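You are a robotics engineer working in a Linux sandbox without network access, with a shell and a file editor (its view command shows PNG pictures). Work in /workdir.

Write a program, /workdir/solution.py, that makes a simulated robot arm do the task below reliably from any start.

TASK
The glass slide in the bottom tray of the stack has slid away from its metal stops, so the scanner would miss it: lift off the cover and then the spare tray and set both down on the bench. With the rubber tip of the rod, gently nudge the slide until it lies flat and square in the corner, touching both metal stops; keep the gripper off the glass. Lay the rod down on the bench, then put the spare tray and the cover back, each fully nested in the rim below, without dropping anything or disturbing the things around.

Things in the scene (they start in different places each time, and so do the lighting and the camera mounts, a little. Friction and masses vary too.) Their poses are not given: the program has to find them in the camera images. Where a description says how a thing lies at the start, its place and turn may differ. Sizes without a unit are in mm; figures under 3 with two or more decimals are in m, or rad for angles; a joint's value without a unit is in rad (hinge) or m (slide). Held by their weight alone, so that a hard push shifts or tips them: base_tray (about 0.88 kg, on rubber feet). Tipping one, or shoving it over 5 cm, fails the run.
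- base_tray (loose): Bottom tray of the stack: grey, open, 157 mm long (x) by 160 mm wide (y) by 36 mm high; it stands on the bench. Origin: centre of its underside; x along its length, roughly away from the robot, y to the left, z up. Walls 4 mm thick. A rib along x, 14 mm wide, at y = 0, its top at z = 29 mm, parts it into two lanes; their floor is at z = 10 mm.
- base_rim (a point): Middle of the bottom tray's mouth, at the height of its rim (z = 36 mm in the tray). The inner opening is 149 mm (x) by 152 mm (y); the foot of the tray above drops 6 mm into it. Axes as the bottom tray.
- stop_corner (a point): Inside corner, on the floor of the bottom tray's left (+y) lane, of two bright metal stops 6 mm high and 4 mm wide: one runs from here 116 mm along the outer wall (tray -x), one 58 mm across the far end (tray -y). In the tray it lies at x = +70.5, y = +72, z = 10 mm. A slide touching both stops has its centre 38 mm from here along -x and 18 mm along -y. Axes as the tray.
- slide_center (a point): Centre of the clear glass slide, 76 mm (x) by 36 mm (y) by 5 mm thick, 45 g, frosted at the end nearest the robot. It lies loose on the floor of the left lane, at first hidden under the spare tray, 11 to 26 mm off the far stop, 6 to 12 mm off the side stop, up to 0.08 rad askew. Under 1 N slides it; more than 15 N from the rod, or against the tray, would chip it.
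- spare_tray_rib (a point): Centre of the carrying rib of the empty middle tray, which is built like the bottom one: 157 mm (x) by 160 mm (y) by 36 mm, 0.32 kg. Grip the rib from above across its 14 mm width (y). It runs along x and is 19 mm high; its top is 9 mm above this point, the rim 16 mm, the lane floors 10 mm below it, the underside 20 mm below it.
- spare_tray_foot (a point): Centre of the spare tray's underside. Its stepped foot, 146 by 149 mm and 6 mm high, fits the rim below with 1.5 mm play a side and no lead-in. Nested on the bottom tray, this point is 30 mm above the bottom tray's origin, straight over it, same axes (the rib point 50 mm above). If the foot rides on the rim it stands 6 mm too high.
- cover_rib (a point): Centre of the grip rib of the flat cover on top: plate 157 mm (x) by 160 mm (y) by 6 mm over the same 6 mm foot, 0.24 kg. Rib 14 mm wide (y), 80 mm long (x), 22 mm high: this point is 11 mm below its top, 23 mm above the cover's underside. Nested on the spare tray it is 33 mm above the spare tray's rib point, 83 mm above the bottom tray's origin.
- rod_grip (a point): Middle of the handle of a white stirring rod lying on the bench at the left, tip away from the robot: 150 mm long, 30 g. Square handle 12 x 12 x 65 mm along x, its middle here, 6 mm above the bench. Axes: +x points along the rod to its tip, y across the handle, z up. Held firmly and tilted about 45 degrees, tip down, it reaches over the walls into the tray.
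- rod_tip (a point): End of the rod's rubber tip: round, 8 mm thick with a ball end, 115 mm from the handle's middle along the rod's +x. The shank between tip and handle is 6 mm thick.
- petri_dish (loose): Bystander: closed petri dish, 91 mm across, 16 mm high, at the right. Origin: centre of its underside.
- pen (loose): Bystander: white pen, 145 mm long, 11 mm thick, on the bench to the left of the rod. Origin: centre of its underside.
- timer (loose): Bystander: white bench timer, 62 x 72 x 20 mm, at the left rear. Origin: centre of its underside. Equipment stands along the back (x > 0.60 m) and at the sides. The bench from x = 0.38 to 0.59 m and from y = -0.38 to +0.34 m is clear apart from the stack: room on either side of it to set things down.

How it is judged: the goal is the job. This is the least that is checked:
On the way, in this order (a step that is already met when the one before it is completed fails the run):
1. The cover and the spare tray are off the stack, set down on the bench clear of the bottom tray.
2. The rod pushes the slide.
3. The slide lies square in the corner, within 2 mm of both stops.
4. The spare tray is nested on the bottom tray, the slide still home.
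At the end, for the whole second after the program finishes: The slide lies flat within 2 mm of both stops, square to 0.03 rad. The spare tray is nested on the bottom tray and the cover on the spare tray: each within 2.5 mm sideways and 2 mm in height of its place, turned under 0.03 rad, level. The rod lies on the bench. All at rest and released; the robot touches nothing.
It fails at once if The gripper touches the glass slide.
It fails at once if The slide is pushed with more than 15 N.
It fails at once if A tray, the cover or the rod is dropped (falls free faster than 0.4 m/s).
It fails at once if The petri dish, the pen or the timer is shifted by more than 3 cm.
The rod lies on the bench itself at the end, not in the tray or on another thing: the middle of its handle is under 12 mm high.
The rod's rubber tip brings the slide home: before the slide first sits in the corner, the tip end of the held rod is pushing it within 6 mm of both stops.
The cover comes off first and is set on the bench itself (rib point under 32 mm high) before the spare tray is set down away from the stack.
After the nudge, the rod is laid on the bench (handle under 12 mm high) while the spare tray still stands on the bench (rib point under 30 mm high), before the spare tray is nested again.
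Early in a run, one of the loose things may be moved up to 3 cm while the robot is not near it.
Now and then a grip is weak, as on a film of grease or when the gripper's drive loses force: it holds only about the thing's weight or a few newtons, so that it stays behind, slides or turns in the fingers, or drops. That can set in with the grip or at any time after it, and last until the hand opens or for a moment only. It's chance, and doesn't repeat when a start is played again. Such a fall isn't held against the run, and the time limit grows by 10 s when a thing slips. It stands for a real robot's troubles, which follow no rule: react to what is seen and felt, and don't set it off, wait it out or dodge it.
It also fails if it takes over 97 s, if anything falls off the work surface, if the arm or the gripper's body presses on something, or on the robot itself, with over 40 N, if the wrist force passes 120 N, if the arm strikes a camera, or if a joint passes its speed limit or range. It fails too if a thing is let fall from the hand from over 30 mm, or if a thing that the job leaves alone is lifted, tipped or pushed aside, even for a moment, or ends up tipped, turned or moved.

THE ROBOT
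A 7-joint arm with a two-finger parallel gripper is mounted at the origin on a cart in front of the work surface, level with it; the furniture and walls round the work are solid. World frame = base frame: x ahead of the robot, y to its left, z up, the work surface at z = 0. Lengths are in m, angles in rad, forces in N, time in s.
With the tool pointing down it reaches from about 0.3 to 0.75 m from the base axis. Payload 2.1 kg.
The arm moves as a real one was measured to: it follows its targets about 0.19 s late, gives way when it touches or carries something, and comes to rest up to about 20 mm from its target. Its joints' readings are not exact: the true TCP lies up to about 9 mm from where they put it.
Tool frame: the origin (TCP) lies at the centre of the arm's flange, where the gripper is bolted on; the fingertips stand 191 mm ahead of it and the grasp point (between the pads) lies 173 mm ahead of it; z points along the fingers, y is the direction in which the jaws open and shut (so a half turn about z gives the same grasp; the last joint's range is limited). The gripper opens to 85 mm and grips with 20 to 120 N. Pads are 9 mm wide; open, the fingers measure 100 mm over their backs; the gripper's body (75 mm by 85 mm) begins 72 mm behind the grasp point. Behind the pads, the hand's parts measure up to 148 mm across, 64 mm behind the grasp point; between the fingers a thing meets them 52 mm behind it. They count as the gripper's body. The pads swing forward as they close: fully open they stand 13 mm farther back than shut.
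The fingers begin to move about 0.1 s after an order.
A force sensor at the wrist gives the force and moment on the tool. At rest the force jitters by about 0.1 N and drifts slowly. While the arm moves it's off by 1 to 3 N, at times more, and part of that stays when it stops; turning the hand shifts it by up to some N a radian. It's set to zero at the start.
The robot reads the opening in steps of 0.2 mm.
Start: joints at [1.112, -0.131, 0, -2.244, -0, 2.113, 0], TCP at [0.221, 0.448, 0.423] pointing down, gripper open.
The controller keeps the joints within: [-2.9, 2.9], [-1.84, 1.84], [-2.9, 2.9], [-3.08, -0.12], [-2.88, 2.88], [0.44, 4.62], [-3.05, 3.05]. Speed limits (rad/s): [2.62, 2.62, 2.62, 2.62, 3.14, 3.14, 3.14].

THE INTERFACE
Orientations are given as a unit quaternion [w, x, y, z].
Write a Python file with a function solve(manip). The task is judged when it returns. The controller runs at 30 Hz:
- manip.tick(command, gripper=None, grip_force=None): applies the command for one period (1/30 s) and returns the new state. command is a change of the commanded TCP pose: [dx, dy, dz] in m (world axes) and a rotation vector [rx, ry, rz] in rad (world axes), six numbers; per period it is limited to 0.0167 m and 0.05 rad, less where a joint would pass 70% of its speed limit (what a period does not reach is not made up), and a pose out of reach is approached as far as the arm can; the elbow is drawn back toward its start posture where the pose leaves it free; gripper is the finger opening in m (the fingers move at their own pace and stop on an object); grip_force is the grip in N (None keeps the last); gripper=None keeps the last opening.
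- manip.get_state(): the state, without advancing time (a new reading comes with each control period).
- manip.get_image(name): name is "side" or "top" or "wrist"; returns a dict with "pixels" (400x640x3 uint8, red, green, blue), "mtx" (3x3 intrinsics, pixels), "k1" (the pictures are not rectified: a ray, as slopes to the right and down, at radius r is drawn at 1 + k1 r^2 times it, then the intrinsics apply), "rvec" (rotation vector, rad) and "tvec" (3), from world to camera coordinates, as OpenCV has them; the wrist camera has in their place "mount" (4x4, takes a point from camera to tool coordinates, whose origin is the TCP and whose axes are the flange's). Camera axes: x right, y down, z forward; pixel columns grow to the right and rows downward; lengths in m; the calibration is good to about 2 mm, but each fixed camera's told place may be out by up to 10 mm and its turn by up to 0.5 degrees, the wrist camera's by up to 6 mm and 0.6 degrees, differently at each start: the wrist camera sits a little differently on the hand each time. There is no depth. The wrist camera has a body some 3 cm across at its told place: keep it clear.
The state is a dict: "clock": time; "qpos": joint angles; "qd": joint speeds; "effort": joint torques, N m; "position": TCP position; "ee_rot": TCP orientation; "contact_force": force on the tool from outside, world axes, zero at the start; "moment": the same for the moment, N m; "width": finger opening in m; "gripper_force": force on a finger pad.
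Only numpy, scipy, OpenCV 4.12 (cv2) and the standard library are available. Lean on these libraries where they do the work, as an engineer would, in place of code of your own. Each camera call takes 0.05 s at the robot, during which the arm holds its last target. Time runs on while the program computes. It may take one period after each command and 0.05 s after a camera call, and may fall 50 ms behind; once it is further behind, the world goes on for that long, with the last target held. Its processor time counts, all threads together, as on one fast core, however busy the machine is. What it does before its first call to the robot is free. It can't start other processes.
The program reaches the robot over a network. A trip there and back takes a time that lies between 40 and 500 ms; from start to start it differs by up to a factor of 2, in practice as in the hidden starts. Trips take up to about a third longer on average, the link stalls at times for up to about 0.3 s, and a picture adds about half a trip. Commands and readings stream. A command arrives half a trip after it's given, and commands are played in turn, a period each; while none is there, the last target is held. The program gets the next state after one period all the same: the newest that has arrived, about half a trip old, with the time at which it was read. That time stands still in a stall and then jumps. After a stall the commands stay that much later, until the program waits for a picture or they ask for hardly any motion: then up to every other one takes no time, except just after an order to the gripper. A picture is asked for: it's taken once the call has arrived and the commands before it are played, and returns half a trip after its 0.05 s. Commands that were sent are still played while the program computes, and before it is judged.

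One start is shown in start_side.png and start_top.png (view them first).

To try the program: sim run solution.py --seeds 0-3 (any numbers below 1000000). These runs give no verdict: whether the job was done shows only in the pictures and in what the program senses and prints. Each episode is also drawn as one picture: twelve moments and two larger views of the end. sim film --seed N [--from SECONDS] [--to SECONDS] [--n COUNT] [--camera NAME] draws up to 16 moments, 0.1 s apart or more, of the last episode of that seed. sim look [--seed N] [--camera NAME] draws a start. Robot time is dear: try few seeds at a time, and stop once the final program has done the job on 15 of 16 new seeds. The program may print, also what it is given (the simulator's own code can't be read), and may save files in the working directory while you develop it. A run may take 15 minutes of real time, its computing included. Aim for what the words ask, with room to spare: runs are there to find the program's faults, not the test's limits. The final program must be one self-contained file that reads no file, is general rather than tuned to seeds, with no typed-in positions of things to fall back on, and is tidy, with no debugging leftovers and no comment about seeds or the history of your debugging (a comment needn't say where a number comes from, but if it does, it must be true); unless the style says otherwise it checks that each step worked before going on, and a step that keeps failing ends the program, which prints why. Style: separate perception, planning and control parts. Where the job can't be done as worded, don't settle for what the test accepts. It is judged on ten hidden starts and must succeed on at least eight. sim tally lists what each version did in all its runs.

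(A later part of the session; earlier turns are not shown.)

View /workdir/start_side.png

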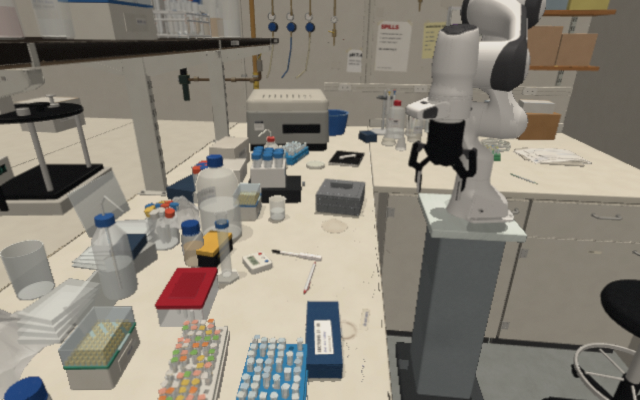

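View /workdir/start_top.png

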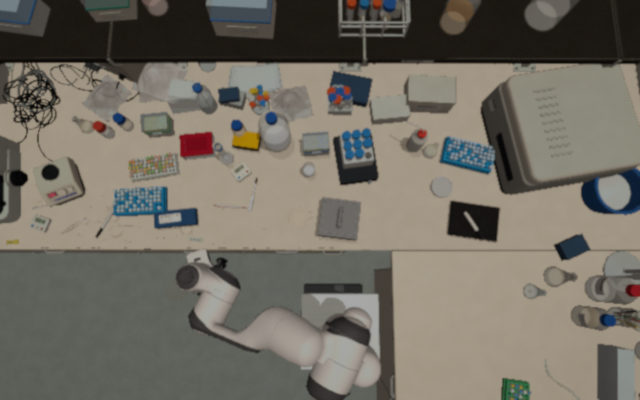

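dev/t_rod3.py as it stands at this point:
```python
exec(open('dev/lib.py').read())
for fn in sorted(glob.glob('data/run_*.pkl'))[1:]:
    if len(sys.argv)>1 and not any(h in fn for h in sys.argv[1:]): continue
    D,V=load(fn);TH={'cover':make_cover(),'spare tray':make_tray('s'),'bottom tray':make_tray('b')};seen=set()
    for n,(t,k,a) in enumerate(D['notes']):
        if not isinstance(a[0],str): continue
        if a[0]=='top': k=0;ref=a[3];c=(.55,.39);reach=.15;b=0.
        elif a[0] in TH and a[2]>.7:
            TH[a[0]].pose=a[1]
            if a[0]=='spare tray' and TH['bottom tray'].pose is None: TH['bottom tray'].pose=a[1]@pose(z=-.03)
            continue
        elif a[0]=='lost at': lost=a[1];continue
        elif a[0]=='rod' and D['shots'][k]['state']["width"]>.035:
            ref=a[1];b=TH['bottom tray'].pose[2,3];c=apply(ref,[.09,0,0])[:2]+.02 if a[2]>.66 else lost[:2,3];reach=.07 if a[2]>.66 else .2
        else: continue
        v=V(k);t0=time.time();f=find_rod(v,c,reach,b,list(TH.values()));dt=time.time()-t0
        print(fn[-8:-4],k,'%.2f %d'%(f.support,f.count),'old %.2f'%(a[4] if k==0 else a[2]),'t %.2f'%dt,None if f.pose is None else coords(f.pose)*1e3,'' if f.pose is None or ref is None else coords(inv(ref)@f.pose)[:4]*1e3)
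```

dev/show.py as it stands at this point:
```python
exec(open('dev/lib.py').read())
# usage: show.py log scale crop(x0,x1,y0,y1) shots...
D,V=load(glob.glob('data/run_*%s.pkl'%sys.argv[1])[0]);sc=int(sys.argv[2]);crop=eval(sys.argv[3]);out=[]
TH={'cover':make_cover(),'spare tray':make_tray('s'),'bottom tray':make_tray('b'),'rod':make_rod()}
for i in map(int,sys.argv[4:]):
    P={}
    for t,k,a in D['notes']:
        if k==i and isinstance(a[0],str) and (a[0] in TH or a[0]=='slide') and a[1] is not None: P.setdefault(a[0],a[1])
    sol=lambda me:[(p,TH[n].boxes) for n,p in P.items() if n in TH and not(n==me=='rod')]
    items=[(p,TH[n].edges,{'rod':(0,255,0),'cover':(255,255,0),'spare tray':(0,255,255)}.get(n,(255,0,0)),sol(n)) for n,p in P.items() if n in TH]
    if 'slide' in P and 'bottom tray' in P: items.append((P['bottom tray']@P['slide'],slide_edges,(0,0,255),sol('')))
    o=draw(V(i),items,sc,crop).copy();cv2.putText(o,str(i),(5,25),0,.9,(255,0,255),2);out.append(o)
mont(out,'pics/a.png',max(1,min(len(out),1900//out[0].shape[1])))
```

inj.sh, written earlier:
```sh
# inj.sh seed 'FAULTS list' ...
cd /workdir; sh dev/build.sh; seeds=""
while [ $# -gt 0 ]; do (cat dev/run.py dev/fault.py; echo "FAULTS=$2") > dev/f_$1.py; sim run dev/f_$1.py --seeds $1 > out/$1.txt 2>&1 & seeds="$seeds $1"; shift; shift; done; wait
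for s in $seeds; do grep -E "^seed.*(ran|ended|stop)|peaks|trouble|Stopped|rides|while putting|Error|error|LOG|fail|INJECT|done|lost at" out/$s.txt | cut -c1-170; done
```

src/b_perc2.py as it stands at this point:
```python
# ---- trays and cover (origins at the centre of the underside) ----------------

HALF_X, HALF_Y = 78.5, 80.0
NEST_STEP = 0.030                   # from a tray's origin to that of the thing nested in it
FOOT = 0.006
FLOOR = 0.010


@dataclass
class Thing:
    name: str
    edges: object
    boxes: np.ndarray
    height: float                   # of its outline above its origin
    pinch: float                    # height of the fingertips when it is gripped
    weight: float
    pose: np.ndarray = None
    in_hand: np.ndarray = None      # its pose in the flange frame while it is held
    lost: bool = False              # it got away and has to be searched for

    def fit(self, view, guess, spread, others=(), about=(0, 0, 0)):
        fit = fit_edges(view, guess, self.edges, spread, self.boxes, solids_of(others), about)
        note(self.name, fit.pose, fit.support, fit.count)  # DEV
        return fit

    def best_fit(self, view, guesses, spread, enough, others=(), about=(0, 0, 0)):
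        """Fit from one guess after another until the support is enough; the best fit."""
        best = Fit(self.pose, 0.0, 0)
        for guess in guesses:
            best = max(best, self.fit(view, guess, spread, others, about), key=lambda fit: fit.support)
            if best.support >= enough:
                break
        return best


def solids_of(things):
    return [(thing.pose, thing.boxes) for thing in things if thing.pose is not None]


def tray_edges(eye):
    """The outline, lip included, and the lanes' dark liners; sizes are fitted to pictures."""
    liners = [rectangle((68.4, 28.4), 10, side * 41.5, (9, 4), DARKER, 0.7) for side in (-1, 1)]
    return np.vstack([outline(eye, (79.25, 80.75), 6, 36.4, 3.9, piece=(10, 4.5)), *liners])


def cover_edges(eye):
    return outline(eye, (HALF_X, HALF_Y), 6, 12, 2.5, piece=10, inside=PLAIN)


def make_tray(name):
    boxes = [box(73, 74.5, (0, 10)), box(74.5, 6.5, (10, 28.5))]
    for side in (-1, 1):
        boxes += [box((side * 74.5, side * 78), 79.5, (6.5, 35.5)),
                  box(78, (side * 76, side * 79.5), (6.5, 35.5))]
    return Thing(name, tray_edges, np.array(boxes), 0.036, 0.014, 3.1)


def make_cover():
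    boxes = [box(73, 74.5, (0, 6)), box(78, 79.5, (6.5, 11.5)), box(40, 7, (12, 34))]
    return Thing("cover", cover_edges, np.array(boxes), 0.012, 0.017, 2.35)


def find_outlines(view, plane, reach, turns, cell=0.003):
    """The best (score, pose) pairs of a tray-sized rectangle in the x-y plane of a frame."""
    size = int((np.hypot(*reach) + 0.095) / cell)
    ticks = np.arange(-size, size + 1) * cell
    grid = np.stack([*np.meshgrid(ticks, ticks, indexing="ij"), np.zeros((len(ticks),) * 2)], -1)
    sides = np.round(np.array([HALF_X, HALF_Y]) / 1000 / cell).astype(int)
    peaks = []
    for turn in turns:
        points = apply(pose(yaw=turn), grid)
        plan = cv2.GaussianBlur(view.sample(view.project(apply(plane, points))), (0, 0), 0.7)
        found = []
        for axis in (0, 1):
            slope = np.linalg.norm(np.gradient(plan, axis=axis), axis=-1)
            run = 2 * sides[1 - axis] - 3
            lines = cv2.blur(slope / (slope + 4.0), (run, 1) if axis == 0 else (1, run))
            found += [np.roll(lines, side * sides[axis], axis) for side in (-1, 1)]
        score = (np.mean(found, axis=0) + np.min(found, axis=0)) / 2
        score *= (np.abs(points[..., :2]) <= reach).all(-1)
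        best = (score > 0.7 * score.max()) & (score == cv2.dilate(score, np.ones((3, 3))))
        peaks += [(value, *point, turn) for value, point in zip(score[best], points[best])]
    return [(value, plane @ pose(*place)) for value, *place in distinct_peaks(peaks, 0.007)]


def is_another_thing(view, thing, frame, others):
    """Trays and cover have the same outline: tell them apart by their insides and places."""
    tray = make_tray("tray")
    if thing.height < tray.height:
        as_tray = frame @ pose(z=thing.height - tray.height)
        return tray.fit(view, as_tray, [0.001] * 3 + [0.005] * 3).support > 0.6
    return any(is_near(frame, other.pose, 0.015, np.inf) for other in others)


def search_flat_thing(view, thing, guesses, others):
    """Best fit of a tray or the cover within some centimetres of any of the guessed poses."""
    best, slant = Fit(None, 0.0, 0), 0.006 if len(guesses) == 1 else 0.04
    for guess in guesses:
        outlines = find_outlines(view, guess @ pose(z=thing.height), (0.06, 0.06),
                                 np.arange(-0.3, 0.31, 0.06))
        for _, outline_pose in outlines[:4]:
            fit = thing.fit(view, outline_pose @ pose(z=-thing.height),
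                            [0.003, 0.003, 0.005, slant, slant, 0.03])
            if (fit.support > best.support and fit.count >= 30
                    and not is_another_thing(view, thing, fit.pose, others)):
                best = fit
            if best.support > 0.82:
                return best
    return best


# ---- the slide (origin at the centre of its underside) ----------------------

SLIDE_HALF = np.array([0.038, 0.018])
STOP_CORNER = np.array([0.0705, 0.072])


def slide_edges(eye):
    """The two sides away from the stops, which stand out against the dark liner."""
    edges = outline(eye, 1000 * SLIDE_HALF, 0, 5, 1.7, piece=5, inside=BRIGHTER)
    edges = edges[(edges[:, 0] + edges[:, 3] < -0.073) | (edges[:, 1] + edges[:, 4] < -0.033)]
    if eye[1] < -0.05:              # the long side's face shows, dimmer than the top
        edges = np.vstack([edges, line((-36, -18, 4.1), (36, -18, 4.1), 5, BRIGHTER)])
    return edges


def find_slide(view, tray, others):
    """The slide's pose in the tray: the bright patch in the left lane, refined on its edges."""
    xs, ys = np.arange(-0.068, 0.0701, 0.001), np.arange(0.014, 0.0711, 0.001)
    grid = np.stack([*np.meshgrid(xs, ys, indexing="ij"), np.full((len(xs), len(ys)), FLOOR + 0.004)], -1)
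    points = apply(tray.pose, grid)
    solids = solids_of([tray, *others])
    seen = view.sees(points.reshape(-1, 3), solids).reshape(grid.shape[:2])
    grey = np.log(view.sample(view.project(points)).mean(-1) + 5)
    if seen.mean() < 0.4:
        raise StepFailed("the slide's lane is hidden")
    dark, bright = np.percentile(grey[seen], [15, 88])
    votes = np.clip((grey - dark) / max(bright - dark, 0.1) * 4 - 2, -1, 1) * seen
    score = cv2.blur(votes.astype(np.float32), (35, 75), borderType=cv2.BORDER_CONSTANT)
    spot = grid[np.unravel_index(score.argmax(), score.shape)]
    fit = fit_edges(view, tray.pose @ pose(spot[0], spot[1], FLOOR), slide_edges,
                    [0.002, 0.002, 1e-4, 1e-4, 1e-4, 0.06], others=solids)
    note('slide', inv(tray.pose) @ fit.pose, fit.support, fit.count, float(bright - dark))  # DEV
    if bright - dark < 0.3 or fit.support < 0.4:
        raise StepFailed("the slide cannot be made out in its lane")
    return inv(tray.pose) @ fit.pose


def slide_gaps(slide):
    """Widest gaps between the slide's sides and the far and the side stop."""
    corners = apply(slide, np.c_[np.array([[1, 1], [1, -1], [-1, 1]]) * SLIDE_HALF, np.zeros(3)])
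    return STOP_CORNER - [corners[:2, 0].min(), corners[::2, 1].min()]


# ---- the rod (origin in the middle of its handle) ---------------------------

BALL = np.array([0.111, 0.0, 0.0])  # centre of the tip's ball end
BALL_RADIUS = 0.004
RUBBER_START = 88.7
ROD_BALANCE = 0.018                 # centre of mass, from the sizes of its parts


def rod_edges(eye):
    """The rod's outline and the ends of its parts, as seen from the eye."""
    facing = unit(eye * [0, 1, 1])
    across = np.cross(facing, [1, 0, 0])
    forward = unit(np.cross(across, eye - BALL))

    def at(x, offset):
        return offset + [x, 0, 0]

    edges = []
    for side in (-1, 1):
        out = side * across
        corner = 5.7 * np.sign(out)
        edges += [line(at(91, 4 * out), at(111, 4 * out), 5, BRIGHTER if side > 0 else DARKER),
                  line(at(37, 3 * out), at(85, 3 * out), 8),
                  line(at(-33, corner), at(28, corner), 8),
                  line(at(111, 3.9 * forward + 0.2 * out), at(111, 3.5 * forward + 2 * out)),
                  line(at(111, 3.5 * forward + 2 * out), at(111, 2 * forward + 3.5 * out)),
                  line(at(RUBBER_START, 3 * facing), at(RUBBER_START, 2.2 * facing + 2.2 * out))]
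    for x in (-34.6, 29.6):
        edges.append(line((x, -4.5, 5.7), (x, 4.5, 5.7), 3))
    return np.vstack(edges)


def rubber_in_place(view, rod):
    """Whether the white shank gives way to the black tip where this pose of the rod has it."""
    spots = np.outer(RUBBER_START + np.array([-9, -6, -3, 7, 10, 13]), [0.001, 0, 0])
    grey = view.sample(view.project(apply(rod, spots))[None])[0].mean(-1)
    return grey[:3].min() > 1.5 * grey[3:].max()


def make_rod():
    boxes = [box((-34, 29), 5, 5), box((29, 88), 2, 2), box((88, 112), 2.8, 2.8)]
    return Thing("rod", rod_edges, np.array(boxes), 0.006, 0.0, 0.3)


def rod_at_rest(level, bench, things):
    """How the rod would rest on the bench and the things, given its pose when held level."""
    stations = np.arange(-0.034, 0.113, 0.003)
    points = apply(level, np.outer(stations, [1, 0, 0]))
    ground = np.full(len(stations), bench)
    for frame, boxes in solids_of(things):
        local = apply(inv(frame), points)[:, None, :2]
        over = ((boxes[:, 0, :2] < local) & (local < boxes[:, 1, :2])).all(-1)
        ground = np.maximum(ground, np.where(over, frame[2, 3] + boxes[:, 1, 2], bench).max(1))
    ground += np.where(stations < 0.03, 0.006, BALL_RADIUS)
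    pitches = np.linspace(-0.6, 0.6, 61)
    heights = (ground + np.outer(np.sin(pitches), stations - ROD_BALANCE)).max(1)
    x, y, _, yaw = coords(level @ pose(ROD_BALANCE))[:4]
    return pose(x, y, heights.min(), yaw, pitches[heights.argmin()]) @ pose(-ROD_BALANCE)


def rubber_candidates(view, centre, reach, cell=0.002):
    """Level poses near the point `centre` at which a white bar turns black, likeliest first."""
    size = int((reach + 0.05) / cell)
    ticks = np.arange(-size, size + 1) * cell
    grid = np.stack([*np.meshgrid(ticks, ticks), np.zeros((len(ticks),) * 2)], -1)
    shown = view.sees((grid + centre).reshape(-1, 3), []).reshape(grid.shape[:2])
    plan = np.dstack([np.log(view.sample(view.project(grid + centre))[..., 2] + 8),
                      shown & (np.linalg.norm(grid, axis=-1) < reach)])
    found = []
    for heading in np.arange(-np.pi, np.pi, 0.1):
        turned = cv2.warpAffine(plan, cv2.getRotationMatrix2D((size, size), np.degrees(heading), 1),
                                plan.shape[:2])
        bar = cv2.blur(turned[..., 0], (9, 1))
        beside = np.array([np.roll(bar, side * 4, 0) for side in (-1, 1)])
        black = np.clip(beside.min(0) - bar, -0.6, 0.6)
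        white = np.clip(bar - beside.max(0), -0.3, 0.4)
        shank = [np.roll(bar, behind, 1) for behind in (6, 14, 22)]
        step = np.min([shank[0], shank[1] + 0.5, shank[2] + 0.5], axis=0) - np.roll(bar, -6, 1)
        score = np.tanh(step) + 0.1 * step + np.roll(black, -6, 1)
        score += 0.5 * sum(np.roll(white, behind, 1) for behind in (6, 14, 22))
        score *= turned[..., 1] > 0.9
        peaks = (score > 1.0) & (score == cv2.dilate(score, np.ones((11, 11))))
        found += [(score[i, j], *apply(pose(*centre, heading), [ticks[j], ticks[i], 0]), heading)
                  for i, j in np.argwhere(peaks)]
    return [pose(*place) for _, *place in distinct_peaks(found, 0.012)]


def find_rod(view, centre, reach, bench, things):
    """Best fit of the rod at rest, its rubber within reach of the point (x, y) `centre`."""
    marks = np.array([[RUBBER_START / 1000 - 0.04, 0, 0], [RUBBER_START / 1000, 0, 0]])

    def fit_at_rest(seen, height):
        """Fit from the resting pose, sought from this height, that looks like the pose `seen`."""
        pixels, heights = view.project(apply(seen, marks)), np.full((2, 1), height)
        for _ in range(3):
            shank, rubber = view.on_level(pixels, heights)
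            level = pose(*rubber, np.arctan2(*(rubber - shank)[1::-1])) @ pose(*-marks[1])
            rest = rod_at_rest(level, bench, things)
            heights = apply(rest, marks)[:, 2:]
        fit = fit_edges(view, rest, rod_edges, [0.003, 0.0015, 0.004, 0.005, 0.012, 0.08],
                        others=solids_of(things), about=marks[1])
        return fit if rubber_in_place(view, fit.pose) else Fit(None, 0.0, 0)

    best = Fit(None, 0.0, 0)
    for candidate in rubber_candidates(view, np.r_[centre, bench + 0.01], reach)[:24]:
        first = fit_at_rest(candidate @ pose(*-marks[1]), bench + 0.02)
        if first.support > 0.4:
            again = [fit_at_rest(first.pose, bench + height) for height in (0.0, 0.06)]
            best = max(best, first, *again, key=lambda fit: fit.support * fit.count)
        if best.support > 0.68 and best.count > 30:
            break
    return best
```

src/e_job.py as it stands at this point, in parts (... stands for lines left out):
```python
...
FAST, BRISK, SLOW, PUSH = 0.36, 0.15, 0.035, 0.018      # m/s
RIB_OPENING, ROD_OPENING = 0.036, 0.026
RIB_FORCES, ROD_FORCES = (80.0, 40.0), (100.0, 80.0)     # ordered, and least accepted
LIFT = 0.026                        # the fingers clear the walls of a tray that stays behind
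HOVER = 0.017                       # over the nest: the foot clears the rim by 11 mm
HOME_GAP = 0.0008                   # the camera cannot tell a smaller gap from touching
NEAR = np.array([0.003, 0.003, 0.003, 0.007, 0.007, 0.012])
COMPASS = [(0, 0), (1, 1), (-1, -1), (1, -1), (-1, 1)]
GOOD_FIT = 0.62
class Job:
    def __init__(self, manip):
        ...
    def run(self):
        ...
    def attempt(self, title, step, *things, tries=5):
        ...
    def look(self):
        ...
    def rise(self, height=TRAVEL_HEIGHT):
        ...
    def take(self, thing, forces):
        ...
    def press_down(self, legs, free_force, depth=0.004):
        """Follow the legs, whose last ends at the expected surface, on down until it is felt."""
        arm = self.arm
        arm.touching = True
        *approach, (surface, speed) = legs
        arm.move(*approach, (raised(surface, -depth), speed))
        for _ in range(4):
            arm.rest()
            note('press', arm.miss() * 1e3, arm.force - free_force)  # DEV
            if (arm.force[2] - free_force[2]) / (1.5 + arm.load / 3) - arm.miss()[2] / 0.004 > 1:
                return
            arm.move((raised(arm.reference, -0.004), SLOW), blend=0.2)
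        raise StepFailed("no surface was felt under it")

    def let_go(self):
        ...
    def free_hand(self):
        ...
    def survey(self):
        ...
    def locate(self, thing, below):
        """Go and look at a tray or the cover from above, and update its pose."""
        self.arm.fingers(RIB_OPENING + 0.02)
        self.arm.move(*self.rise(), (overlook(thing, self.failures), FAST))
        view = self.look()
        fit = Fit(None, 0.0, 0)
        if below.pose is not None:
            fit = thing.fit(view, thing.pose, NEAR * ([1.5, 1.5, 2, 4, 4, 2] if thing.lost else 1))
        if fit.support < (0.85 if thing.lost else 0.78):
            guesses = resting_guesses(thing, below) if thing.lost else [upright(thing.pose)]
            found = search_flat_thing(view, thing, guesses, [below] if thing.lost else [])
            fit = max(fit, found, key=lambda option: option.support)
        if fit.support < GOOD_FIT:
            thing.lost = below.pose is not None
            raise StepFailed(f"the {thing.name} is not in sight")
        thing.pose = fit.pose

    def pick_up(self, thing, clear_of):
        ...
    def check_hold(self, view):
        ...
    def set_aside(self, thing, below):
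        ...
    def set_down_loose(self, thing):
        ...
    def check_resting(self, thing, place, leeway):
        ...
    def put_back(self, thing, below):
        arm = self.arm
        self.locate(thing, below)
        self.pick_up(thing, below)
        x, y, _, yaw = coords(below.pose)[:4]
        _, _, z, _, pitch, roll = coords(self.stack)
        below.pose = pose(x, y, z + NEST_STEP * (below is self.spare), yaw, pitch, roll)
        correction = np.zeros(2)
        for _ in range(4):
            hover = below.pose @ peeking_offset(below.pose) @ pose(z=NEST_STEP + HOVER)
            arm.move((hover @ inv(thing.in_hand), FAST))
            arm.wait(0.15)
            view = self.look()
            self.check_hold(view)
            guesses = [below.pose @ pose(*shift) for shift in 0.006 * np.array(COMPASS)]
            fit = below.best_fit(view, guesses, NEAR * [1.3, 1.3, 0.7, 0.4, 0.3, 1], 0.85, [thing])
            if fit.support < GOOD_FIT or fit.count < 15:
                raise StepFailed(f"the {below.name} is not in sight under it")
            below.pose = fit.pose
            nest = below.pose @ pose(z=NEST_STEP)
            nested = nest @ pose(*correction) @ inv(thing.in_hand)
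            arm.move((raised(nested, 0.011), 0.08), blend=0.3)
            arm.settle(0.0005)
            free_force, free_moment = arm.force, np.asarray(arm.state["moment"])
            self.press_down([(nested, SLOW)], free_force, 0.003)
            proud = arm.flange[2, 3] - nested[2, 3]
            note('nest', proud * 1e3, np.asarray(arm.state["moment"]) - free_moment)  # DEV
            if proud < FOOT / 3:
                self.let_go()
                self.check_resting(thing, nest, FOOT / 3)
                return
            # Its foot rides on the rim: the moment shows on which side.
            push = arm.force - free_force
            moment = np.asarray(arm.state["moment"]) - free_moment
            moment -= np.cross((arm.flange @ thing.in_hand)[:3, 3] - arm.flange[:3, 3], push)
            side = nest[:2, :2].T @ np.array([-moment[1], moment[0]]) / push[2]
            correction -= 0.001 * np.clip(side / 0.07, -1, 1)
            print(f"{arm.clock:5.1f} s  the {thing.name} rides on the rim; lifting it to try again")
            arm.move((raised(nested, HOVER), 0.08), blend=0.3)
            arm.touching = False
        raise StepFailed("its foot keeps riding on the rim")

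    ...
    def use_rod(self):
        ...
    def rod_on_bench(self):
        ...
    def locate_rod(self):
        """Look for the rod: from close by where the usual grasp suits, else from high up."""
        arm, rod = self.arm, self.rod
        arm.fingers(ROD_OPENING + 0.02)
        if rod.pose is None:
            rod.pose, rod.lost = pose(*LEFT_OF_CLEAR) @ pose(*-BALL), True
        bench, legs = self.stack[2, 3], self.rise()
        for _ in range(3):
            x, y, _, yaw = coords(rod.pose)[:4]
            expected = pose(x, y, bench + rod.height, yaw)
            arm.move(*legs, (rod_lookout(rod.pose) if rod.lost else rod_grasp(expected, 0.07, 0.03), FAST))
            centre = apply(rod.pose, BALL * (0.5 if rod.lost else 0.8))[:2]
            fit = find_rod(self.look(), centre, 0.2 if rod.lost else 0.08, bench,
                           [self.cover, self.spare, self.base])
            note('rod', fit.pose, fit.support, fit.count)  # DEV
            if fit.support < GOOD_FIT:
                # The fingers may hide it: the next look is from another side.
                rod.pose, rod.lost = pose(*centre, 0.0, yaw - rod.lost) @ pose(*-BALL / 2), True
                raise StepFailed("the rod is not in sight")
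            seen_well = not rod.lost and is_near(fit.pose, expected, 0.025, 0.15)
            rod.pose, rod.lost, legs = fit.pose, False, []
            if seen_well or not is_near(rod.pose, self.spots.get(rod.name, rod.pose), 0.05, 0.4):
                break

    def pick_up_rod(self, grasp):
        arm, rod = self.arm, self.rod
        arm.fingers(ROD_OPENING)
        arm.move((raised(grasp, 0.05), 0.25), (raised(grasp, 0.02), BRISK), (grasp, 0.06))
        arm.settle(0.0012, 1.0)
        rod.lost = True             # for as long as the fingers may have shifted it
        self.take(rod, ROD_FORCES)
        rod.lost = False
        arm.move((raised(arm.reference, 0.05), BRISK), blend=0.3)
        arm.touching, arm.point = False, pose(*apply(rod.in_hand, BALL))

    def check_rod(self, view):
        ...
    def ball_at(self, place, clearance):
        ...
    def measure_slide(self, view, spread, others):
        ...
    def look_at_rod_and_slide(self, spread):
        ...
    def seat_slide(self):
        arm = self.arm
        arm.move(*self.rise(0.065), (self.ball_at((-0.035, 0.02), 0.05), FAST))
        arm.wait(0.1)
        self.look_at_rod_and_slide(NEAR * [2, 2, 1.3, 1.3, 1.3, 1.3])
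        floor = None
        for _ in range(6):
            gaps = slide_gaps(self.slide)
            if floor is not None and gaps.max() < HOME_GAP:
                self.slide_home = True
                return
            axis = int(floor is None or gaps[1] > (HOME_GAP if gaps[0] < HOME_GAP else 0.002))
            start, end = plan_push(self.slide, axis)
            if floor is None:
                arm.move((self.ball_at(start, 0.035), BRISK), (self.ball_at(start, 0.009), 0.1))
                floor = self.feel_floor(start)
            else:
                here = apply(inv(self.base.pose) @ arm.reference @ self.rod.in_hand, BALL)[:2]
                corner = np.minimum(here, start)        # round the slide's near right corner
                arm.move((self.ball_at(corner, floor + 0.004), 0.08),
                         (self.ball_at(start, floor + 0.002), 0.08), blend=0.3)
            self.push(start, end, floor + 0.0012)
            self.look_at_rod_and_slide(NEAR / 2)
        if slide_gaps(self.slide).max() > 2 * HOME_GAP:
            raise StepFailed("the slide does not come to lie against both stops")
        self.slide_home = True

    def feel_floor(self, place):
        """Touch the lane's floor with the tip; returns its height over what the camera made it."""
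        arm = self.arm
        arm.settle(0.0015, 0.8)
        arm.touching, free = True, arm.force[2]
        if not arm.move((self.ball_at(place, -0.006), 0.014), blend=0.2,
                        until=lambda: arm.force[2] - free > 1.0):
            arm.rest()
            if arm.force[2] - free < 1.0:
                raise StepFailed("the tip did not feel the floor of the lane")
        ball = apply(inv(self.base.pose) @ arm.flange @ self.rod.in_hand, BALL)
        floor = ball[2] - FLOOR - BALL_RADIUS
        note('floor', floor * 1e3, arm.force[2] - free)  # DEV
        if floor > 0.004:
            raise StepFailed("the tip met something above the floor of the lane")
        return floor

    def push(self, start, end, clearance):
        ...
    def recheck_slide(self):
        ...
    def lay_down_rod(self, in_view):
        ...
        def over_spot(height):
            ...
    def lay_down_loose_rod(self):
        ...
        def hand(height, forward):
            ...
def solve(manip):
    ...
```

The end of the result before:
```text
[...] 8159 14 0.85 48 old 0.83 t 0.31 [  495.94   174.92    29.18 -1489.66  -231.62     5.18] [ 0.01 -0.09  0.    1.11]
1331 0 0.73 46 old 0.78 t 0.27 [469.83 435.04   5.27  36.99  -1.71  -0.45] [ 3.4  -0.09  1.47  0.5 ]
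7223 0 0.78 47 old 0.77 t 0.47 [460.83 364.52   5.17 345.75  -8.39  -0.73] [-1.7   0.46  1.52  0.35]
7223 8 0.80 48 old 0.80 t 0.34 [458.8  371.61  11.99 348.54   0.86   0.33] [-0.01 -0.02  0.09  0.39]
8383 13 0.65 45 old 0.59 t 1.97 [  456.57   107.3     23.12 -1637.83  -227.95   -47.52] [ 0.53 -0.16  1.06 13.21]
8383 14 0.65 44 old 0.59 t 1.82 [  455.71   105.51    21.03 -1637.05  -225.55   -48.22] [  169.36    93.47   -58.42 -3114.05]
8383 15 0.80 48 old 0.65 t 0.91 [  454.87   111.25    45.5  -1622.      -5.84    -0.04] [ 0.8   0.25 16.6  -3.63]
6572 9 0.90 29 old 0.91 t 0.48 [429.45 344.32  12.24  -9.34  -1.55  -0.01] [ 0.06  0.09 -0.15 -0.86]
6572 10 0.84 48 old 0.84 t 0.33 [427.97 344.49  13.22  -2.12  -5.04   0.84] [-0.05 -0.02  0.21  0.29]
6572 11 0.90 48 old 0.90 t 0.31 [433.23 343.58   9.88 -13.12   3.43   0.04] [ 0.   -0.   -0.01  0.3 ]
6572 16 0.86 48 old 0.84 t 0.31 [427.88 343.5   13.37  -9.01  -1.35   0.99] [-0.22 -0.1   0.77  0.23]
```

```bash
cd /workdir && python3 - <<'E'
p='/workdir/src/b_perc2.py';s=open(p).read()
s=s.replace('''def rod_at_rest(level, bench, things):
    """How the rod would rest on the bench and the things, given its pose when held level."""''','''def rod_at_rest(level, bench, things, slack):
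    """How a rod lowered from a level pose rests on the bench and on things `slack` wider."""''')
s=s.replace("over = ((boxes[:, 0, :2] < local) & (local < boxes[:, 1, :2])).all(-1)","over = ((boxes[:, 0, :2] - slack < local) & (local < boxes[:, 1, :2] + slack)).all(-1)")
s=s.replace('''        found += [(score[i, j], *apply(pose(*centre, heading), [ticks[j], ticks[i], 0]), heading)
                  for i, j in np.argwhere(peaks)]
''','''        points = apply(pose(*centre, heading), grid[peaks])
        found += [(value, *point, heading) for value, point in zip(score[peaks], points)]
''')
s=s.replace('''    def fit_at_rest(seen, height):
        """Fit from the resting pose, sought from this height, that looks like the pose `seen`."""
        pixels, heights = view.project(apply(seen, marks)), np.full((2, 1), height)''','''    def fit_at_rest(seen, slack):
        """Fit from the resting pose that looks the same as the pose `seen`."""
        pixels, heights = view.project(apply(seen, marks)), np.full((2, 1), bench + 0.02)''')
s=s.replace("rod_at_rest(level, bench, things)\n            heights","rod_at_rest(level, bench, things, slack)\n            heights")
s=s.replace("pose(*-marks[1]), bench + 0.02)","pose(*-marks[1]), 0.001)")
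s=s.replace("again = [fit_at_rest(first.pose, bench + height) for height in (0.0, 0.06)]","again = [fit_at_rest(first.pose, slack) for slack in (0.0, 0.009)]")
open(p,'w').write(s)
p='/workdir/src/e_job.py';s=open(p).read()
old=s[s.index('            seen_well = not rod.lost'):s.index('    def pick_up_rod')]
s=s.replace(old,'''            seen_well = not rod.lost and is_near(fit.pose, expected, 0.025, 0.15)
            rod.pose, rod.lost, legs = fit.pose, rod.lost and fit.count < 30, []
            astray = not is_near(rod.pose, self.spots.get(rod.name, rod.pose), 0.05, 0.4)
            if seen_well or (astray and not rod.lost):
                return
        raise StepFailed("the rod is not seen well enough")

''')
s=s.replace('''        for _ in range(3):
            x, y, _, yaw = coords(rod.pose)[:4]''','''        for _ in range(4):
            x, y, _, yaw = coords(rod.pose)[:4]''')
open(p,'w').write(s)
E
python3 dev/t_rod3.py | awk '{ if ($3<0.72 || $8>0.3) print }' | cut -c1-170
```

```text
7287 0 0.79 46 old 0.80 t 0.41 [484.89 427.22   6.41 168.45  -3.46   0.57] [-2.65  0.07  1.64  0.24]
_533 0 0.91 47 old 0.82 t 0.39 [445.17 367.84   7.05 246.3  -22.05  -0.36] [-5.23  0.42  2.04  5.24]
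8537 0 0.72 47 old 0.75 t 0.34 [487.92 365.55   4.84 242.99   2.28   0.38] [ 0.91 -0.13 -0.5  -0.87]
3845 0 0.00 0 old 0.47 t 0.56 None 
3845 8 0.52 22 old 0.91 t 0.69 [417.64 449.74  14.4  472.57  -2.31   0.03] [  0.47 -21.47   2.03 192.57]
9102 0 0.64 48 old 0.65 t 0.68 [486.74 338.17   5.52 322.47  -5.03  -0.33] [-0.3  -0.01 -0.1   0.58]
8159 12 0.84 34 old 0.36 t 0.34 [  502.71   176.79    31.81 -1605.54  -239.67     9.16] [-246.18  -61.72   18.53 -247.4 ]
8159 13 0.81 33 old 0.34 t 0.35 [  500.72   177.62    31.71 -1591.81  -240.1      6.92] [-244.75  -63.98   18.77 -232.05]
8159 14 0.79 33 old 0.33 t 0.41 [  500.76   178.13    31.33 -1591.11  -238.87     6.33] [-246.18  -62.54   17.23 -236.75]
5811 0 0.71 42 old 0.71 t 0.31 [469.33 460.23   4.3  -21.44  -4.16   0.63] [-0.49 -0.08  0.43  0.04]
5811 16 0.85 17 old 0.48 t 1.30 [  380.12   253.98    11.54 -1365.34     0.46     0.  ] [  203.09     4.89     0.31 -3095.7 ]
5811 17 0.60 25 old 0.27 t 0.95 [  401.91   256.32    12.06 -1570.06     0.27     0.05] [ 138.96 -312.04   -3.44 2984.52]
5811 18 0.83 15 old 0.47 t 1.14 [  379.34   253.78    11.08 -1364.45     0.91     0.  ] [  203.13     5.31    -0.21 -3093.36]
5811 0 0.71 42 old 0.71 t 0.21 [469.33 460.23   4.3  -21.44  -4.16   0.63] [-0.88 -0.16  1.    0.71]
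7223 0 0.78 47 old 0.77 t 0.42 [460.83 364.52   5.17 345.75  -8.39  -0.73] [-1.7   0.46  1.52  0.35]
8383 13 0.72 48 old 0.59 t 0.74 [  455.38   110.43    45.92 -1619.27    -5.17     0.29] [ 2.34 -2.53 23.91 41.95]
8383 14 0.74 48 old 0.59 t 0.80 [  454.52   108.82    44.97 -1621.76    -4.68     0.89] [  179.6     94.15   -36.51 -3107.65]
8383 15 0.80 48 old 0.65 t 0.53 [  454.87   111.25    45.5  -1622.      -5.84    -0.04] [ 0.8   0.25 16.6  -3.63]
```

```bash
cd /workdir && python3 - <<'E'
p='/workdir/src/b_perc2.py';s=open(p).read()
s=s.replace("0.006 if len(guesses) == 1 else 0.04","0.04 if thing.lost else 0.006")
open(p,'w').write(s)
p='/workdir/src/e_job.py';s=open(p).read()
s=s.replace('''            guesses = resting_guesses(thing, below) if thing.lost else [upright(thing.pose)]
            found = search_flat_thing(view, thing, guesses, [below] if thing.lost else [])
''','''            if thing.lost:
                found = search_flat_thing(view, thing, resting_guesses(thing, below), [below])
            else:
                guesses = [upright(thing.pose) @ pose(y=aside) for aside in (0.0, -0.1, 0.1)]
                found = search_flat_thing(view, thing, guesses, [])
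''')
old=s[s.index('        floor = None\n'):s.index('    def feel_floor')]
s=s.replace(old,'''        floor, gaps, idle_pushes = None, slide_gaps(self.slide), 0
        for _ in range(5):
            axis = int(floor is None or gaps[1] > (HOME_GAP if gaps[0] < HOME_GAP else 0.002))
            start, end = plan_push(self.slide, axis)
            if floor is None:
                arm.move((self.ball_at(start, 0.035), BRISK), (self.ball_at(start, 0.009), 0.1))
                floor = self.feel_floor(start)
            else:
                here = apply(inv(self.base.pose) @ arm.reference @ self.rod.in_hand, BALL)[:2]
                corner = np.minimum(here, start)        # round the slide's near right corner
                arm.move((self.ball_at(corner, floor + 0.004), 0.08),
                         (self.ball_at(start, floor + 0.002), 0.08), blend=0.3)
            self.push(start, end, floor + 0.0012)
            self.look_at_rod_and_slide(NEAR / 2)
            gaps = slide_gaps(self.slide)
            idle_pushes += gaps[axis] > 0.003
            if gaps.max() < HOME_GAP or idle_pushes == 2:
                break
        self.slide_home = gaps.max() < 2 * HOME_GAP
        if not self.slide_home:
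            raise StepFailed("the slide does not come to lie against both stops")

''')
open(p,'w').write(s)
E
sh dev/inj.sh 12 "[];EQUIPMENT_X=.4" 4 "[('set_aside','cover',lambda j:off(j)>.2,True,.016,.2),('put_back','cover',lambda j:off(j)<.2,True,.016,.2)]" 28 "[('use_rod','rod',lambda j:j.slide_home and off(j)>.11,True,.014,.2)];EQUIPMENT_X=.4" 29 "[('use_rod','rod',lambda j:off(j)<.3,True,.0123,30),('put_back','spare tray',lambda j:off(j)<.13,True,.016,.2)]"
```

```text
seed 12: ran (64.23 s, 0.93 s of it while the program computed)
  peaks (forces smoothed over 0.04 s; joint_speed as a share of its limit): {'wrist_N': 7.59, 'joint_speed': 0.57}
      0.7 s  done: find the stack
      8.6 s  done: set the cover aside
     15.4 s  done: set the spare tray aside
     40.9 s  done: nudge the slide home and lay the rod down
     52.8 s  done: nest the spare tray
     62.0 s  done: nest the cover
    LOG /workdir/data/run_223479_3845.pkl
seed 4: ran (78.21 s, 0.41 s of it while the program computed)
  peaks (forces smoothed over 0.04 s; joint_speed as a share of its limit): {'wrist_N': 20.23, 'joint_speed': 0.57}
      0.3 s  done: find the stack
    6.1 #3 INJECT set_aside cover 0.2
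      6.5 s  trouble while trying to set the cover aside: the grip is weak
      6.5 s  while putting it down: it slipped out of the fingers
    6.5 #3 lost at [ 460.3  200.2   35.2 -126.7   -5.     1.2]
     13.4 s  done: set the cover aside
     20.3 s  done: set the spare tray aside
     43.9 s  done: nudge the slide home and lay the rod down
     49.7 s  trouble while trying to nest the spare tray: the grip is weak
    50.2 #17 lost at [ 464.7 -203.3    9.  -125.1  -20.9  -13.3]
     53.5 s  trouble while trying to nest the spare tray: the grip is weak
    54.0 #18 lost at [ 462.1 -207.9    9.3 -128.1  -15.   -13.9]
     63.0 s  done: nest the spare tray
    66.1 #23 INJECT put_back cover 0.198
     66.6 s  trouble while trying to nest the cover: the grip is weak
    67.0 #23 lost at [ 461.9  197.7   51.7 -131.8  -17.6    2.2]
     76.1 s  done: nest the cover
    LOG /workdir/data/run_223531_7287.pkl
seed 28: ran (79.73 s, 1.68 s of it while the program computed)
  peaks (forces smoothed over 0.04 s; joint_speed as a share of its limit): {'wrist_N': 8.46, 'joint_speed': 0.59}
      0.6 s  done: find the stack
      7.6 s  done: set the cover aside
     14.0 s  done: set the spare tray aside
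    34.4 #13 INJECT use_rod rod 0.111
     34.8 s  trouble while trying to nudge the slide home and lay the rod down: the grip is weak
     34.9 s  while putting it down: it slipped out of the fingers
    34.9 #13 lost at [  419.8   167.8   160.9 -1154.7   880.1     2.8]
     36.2 s  trouble while trying to nudge the slide home and lay the rod down: the rod is not in sight
     37.9 s  trouble while trying to nudge the slide home and lay the rod down: the rod is not in sight
     53.7 s  done: nudge the slide home and lay the rod down
     61.4 s  done: nest the spare tray
     69.9 s  trouble while trying to nest the cover: it does not lie level in its place
     77.7 s  done: nest the cover
    LOG /workdir/data/run_223530_9504.pkl
seed 29: ran (39.89 s, 2.25 s of it while the program computed)
  peaks (forces smoothed over 0.04 s; joint_speed as a share of its limit): {'wrist_N': 6.56, 'joint_speed': 0.57}
      0.7 s  done: find the stack
      8.4 s  done: set the cover aside
     15.7 s  done: set the spare tray aside
    24.4 #10 INJECT use_rod rod 0.292
     25.8 s  trouble while trying to nudge the slide home and lay the rod down: the rod has moved in the fingers
    30.2 #11 lost at [460.7 418.6  14.4 342.7   1.9   3.4]
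     32.4 s  trouble while trying to nudge the slide home and lay the rod down: the rod is not in sight
     34.3 s  trouble while trying to nudge the slide home and lay the rod down: the rod is not in sight
     36.3 s  trouble while trying to nudge the slide home and lay the rod down: the rod is not in sight
     38.1 s  trouble while trying to nudge the slide home and lay the rod down: the rod is not in sight
    Stopped: could not nudge the slide home and lay the rod down in 5 tries: the rod is not in sight
    LOG /workdir/data/run_223423_4176.pkl
```

```bash
cd /workdir && sed -n '/INJECT/,$p' out/29.txt | cut -c1-150; sed -n '/INJECT/,$p' out/28.txt | grep -v settle | cut -c1-150; sed -n '/done: nudge/,$p' out/12.txt | grep -v settle | cut -c1-150; sim film --seed 29 --from 24.3 --to 32 --n 16 --camera wrist; python3 dev/show.py 223530_9504 1 0,640,0,400 14 15 16 18 24 25
```

```text
    24.4 #10 INJECT use_rod rod 0.292
    25.8 #11 rod [  439.8    32.5   170.5 -1462.   1118.8   -27.1] 0.24 31
    25.8 #11 in hand [    8.3    -0.3   183.4 -3130.   -610.8  3133.9] change [-2.35 -0.89 -0.28 -8.64  5.95 -0.02] False
     25.8 s  trouble while trying to nudge the slide home and lay the rod down: the rod has moved in the fingers
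    30.2 #11 lost at [460.7 418.6  14.4 342.7   1.9   3.4]
    32.4 #12 rod None 0.0 0
     32.4 s  trouble while trying to nudge the slide home and lay the rod down: the rod is not in sight
    34.3 #13 rod None 0.0 0
     34.3 s  trouble while trying to nudge the slide home and lay the rod down: the rod is not in sight
    36.3 #14 rod None 0.0 0
     36.3 s  trouble while trying to nudge the slide home and lay the rod down: the rod is not in sight
    38.1 #15 rod None 0.0 0
     38.1 s  trouble while trying to nudge the slide home and lay the rod down: the rod is not in sight
    Stopped: could not nudge the slide home and lay the rod down in 5 tries: the rod is not in sight
    LOG /workdir/data/run_223423_4176.pkl
seed 29 drawn, picture: /workdir/pics/film_23_29.png
1 run
    34.4 #13 INJECT use_rod rod 0.111
     34.8 s  trouble while trying to nudge the slide home and lay the rod down: the grip is weak
     34.9 s  while putting it down: it slipped out of the fingers
    34.9 #13 lost at [  419.8   167.8   160.9 -1154.7   880.1     2.8]
    36.2 #14 rod [ 522.8   37.    51.1 2775.8   19.3    1.5] 0.568 21
     36.2 s  trouble while trying to nudge the slide home and lay the rod down: the rod is not in sight
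    37.9 #15 rod [ 502.7  -79.2   50.7 1413.6   19.4   -0.7] 0.461 20
     37.9 s  trouble while trying to nudge the slide home and lay the rod down: the rod is not in sight
    40.5 #16 rod [ 368.9  140.7   18.3 -828.6 -261.7    0.4] 0.874 48
    43.1 #16 grip 5.738 101.091 [ 0.35 -0.7  -0.02  0.25  0.95 -0.27]
    47.2 #16 press [ 0.86  1.2  -0.96 -0.02  0.95  4.06] [-0.21  0.1  -0.02]
    47.7 #16 press [ 0.62  0.62 -3.43 -0.55  1.97  3.91] [0.04 0.14 0.23]
    50.2 #17 rod [425.4 379.6  13.7 292.9  -3.    1.2] 0.875 48
    53.7 #18 bottom tray [444.6 -10.2   6.4  74.3  -2.5  -8.8] 0.909 260
    53.7 #18 slide [32.5 53.6 10.  14.8  0.  -0. ] 0.964 20 1.698
    53.7 #18 gaps [0.28 0.93] ball [118.16 414.14  11.07]
     53.7 s  done: nudge the slide home and lay the rod down
    54.9 #19 spare tray [ 460.7 -211.1    6.4   73.3    3.   -10.5] 0.926 260
    56.7 #19 grip 9.211 82.134 [-0.75 -0.26 -1.19 -1.87  1.02 -0.64]
    57.6 #20 spare tray [ 463.4 -210.9   65.2   74.1   -3.    -8.7] 0.956 157
    57.6 #20 in hand [   0.3    0.   206.6   -0.7    0.5 3139.5] change [ 1.01  0.22 -0.94  1.32 -1.64 -0.28]
    58.9 #21 spare tray [446.6 -36.6  53.7  73.2  -7.6  -3.7] 0.893 157
    58.9 #21 in hand [   0.2    0.1  206.7   -1.8    2.8 3138.3] change [-0.11 -0.04 -0.07  1.11 -2.37 -1.2 ]
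    58.9 #21 bottom tray [443.9  -8.9   6.7  74.6  -1.1  -5.6] 0.983 50
    60.9 #21 press [-0.37  0.21 -1.87  0.88  2.37 -0.76] [-0.53  0.5   1.73]
    60.9 #21 nest -1.133 [-0.    0.13  0.  ]
    61.4 #22 spare tray [444.3  -9.1  35.7  74.4  -4.3  -8.4] 0.962 172
    61.4 #22 resting [ 0.44 -0.42 -1.06 -0.25 -3.2  -2.77]
     61.4 s  done: nest the spare tray
    62.8 #23 cover [462.3 184.6   6.1  72.3  -6.3  -0.4] 0.94 56
    64.5 #23 grip 9.664 80.891 [-0.32 -0.72 -1.12  0.63  0.27 -0.01]
    65.7 #24 cover [463.6 185.2  94.2  73.3  -8.1  -0.5] 0.955 39
    65.7 #24 in hand [   -0.3     0.3   209.2    -1.4    -1.  -3140.5] change [ 0.08  0.41 -0.62  1.4   0.8   0.42]
    67.0 #25 cover [447.5 -40.2  83.5  74.5  -1.   -5.2] 0.778 39
    67.0 #25 in hand [   -0.      0.4   209.4    -0.9    -2.  -3140.6] change [ 0.3  -0.1  -0.14 -0.53  0.99 -0.03]
    67.0 #25 spare tray [443.3 -11.2  37.9  73.6  -0.8  -6. ] 0.959 84
    69.5 #25 press [-0.23  0.1  -3.77 -0.1   1.04  0.95] [-0.79  0.08  5.76]
    69.5 #25 nest 0.767 [ 0.02  0.55 -0.  ]
    69.9 #26 cover [442.3 -11.1  69.1  72.7  34.   -5.9] 0.961 38
    69.9 #26 resting [-0.97 -0.01  1.2  -0.64 34.75  0.06]
     69.9 s  trouble while trying to nest the cover: it does not lie level in its place
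    70.9 #27 cover [441.4 -14.4  70.1  69.8  30.1 -12.1] 0.866 62
    72.7 #27 grip 9.664 79.92 [ 0.39 -3.18 -0.15 -4.18  0.08  0.14]
    73.4 #28 cover [442.3 -10.5  94.4  74.2   1.    2.8] 0.946 38
    73.4 #28 in hand [   0.8    0.   208.8   -5.    -5.1 3139.8] change [ 0.73  3.19 -1.08  5.04  4.67  2.38]
    74.2 #29 cover [444.5 -42.6  81.7  75.    2.8  -5.1] 0.903 39
    74.2 #29 in hand [   0.6    0.1  209.1   -7.3   -8.1 3139.7] change [-0.14 -0.04 -0.33  2.28  2.98 -0.1 ]
    74.2 #29 spare tray [443.2 -12.1  37.9  74.5  -1.   -6. ] 0.953 84
    76.5 #29 press [ 0.2  -0.15 -0.92 -0.09  0.23 -0.14] [-0.55  0.78  0.8 ]
    77.0 #29 press [ 0.15 -0.14 -4.44 -0.12  0.11 -0.09] [-3.38  2.03  8.09]
    77.0 #29 nest -2.561 [0.53 0.95 0.03]
    77.7 #30 cover [443.2 -11.5  66.2  76.3  -2.   -6.7] 0.98 38
    77.7 #30 resting [ 0.05  0.4  -1.67  1.76 -1.06 -0.72]
     77.7 s  done: nest the cover
    LOG /workdir/data/run_223530_9504.pkl
seed 28 drawn, picture: /workdir/pics/film_26_28.png
1 run
     40.9 s  done: nudge the slide home and lay the rod down
    44.6 #16 spare tray [ 463.1 -198.3    5.8   52.    -6.8  -16.1] 0.953 260
    46.5 #16 grip 9.513 81.551 [-0.81 -0.88 -0.03 -2.44  1.05 -1.48]
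    47.7 #17 spare tray [ 464.  -197.7   62.    53.4  -10.2  -16.5] 0.962 161
    47.7 #17 in hand [  -1.1    0.1  204.9    1.3    1.  3138.5] change [-0.28  0.82 -0.34  0.13 -2.25 -0.68]
    49.0 #18 spare tray [432.8 -26.7  52.6  48.6 -12.1  -9.6] 0.959 161
    49.0 #18 in hand [  -1.2    0.1  205.     1.     0.4 3137.8] change [-0.04 -0.07 -0.11  0.36  0.64 -0.71]
    49.0 #18 bottom tray [431.3   0.7   6.1  53.  -10.8 -11.7] 0.974 50
    52.0 #18 press [-0.51 -0.01 -2.35 -0.46  2.61 -0.8 ] [-0.32  0.03  1.15]
    52.0 #18 nest -0.66 [-0.02  0.12 -0.  ]
    52.8 #19 spare tray [431.5   1.   35.8  52.4 -13.1 -12. ] 0.973 183
    52.8 #19 resting [ 0.49 -0.04 -0.23 -0.68 -2.24 -0.28]
     52.8 s  done: nest the spare tray
    54.4 #20 cover [461.5 196.9   5.7  54.8 -15.9  -1.5] 0.932 60
    56.2 #20 grip 9.513 80.982 [-0.55 -0.61 -1.82 -0.27  1.35  1.24]
    57.3 #21 cover [461.5 197.6  95.9  52.9 -17.7  -0.4] 0.925 39
    57.3 #21 in hand [  -1.9    0.4  209.6    0.3   -3.8 3141.6] change [-1.24  0.14 -0.29 -1.58  2.39  0.17]
    58.8 #22 cover [431.2 -28.9  83.7  56.  -15.3  -9.5] 0.788 40
    58.8 #22 in hand [   -2.7     0.5   209.6    -1.6    -0.9 -3141.4] change [-0.8  -0.03  0.04  1.93 -2.88  0.15]
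    58.8 #22 spare tray [430.5  -0.6  36.2  52.8  -9.4 -12.4] 0.948 86
    61.4 #22 press [-0.38  0.23 -2.58 -0.21  2.14  0.6 ] [-0.41 -0.36  1.74]
    61.4 #22 nest -0.422 [0.12 0.06 0.02]
    62.0 #23 cover [430.3  -0.4  65.7  51.3 -12.4  -9.8] 0.895 39
    62.0 #23 resting [ 0.11 -0.14 -0.45 -1.59 -2.89  2.5 ]
     62.0 s  done: nest the cover
    LOG /workdir/data/run_223479_3845.pkl
seed 12 drawn, picture: /workdir/pics/film_25_12.png
1 run
picture: /workdir/pics/part_4_29.png
```

View /workdir/pics/part_4_29.png

View /workdir/pics/a.png

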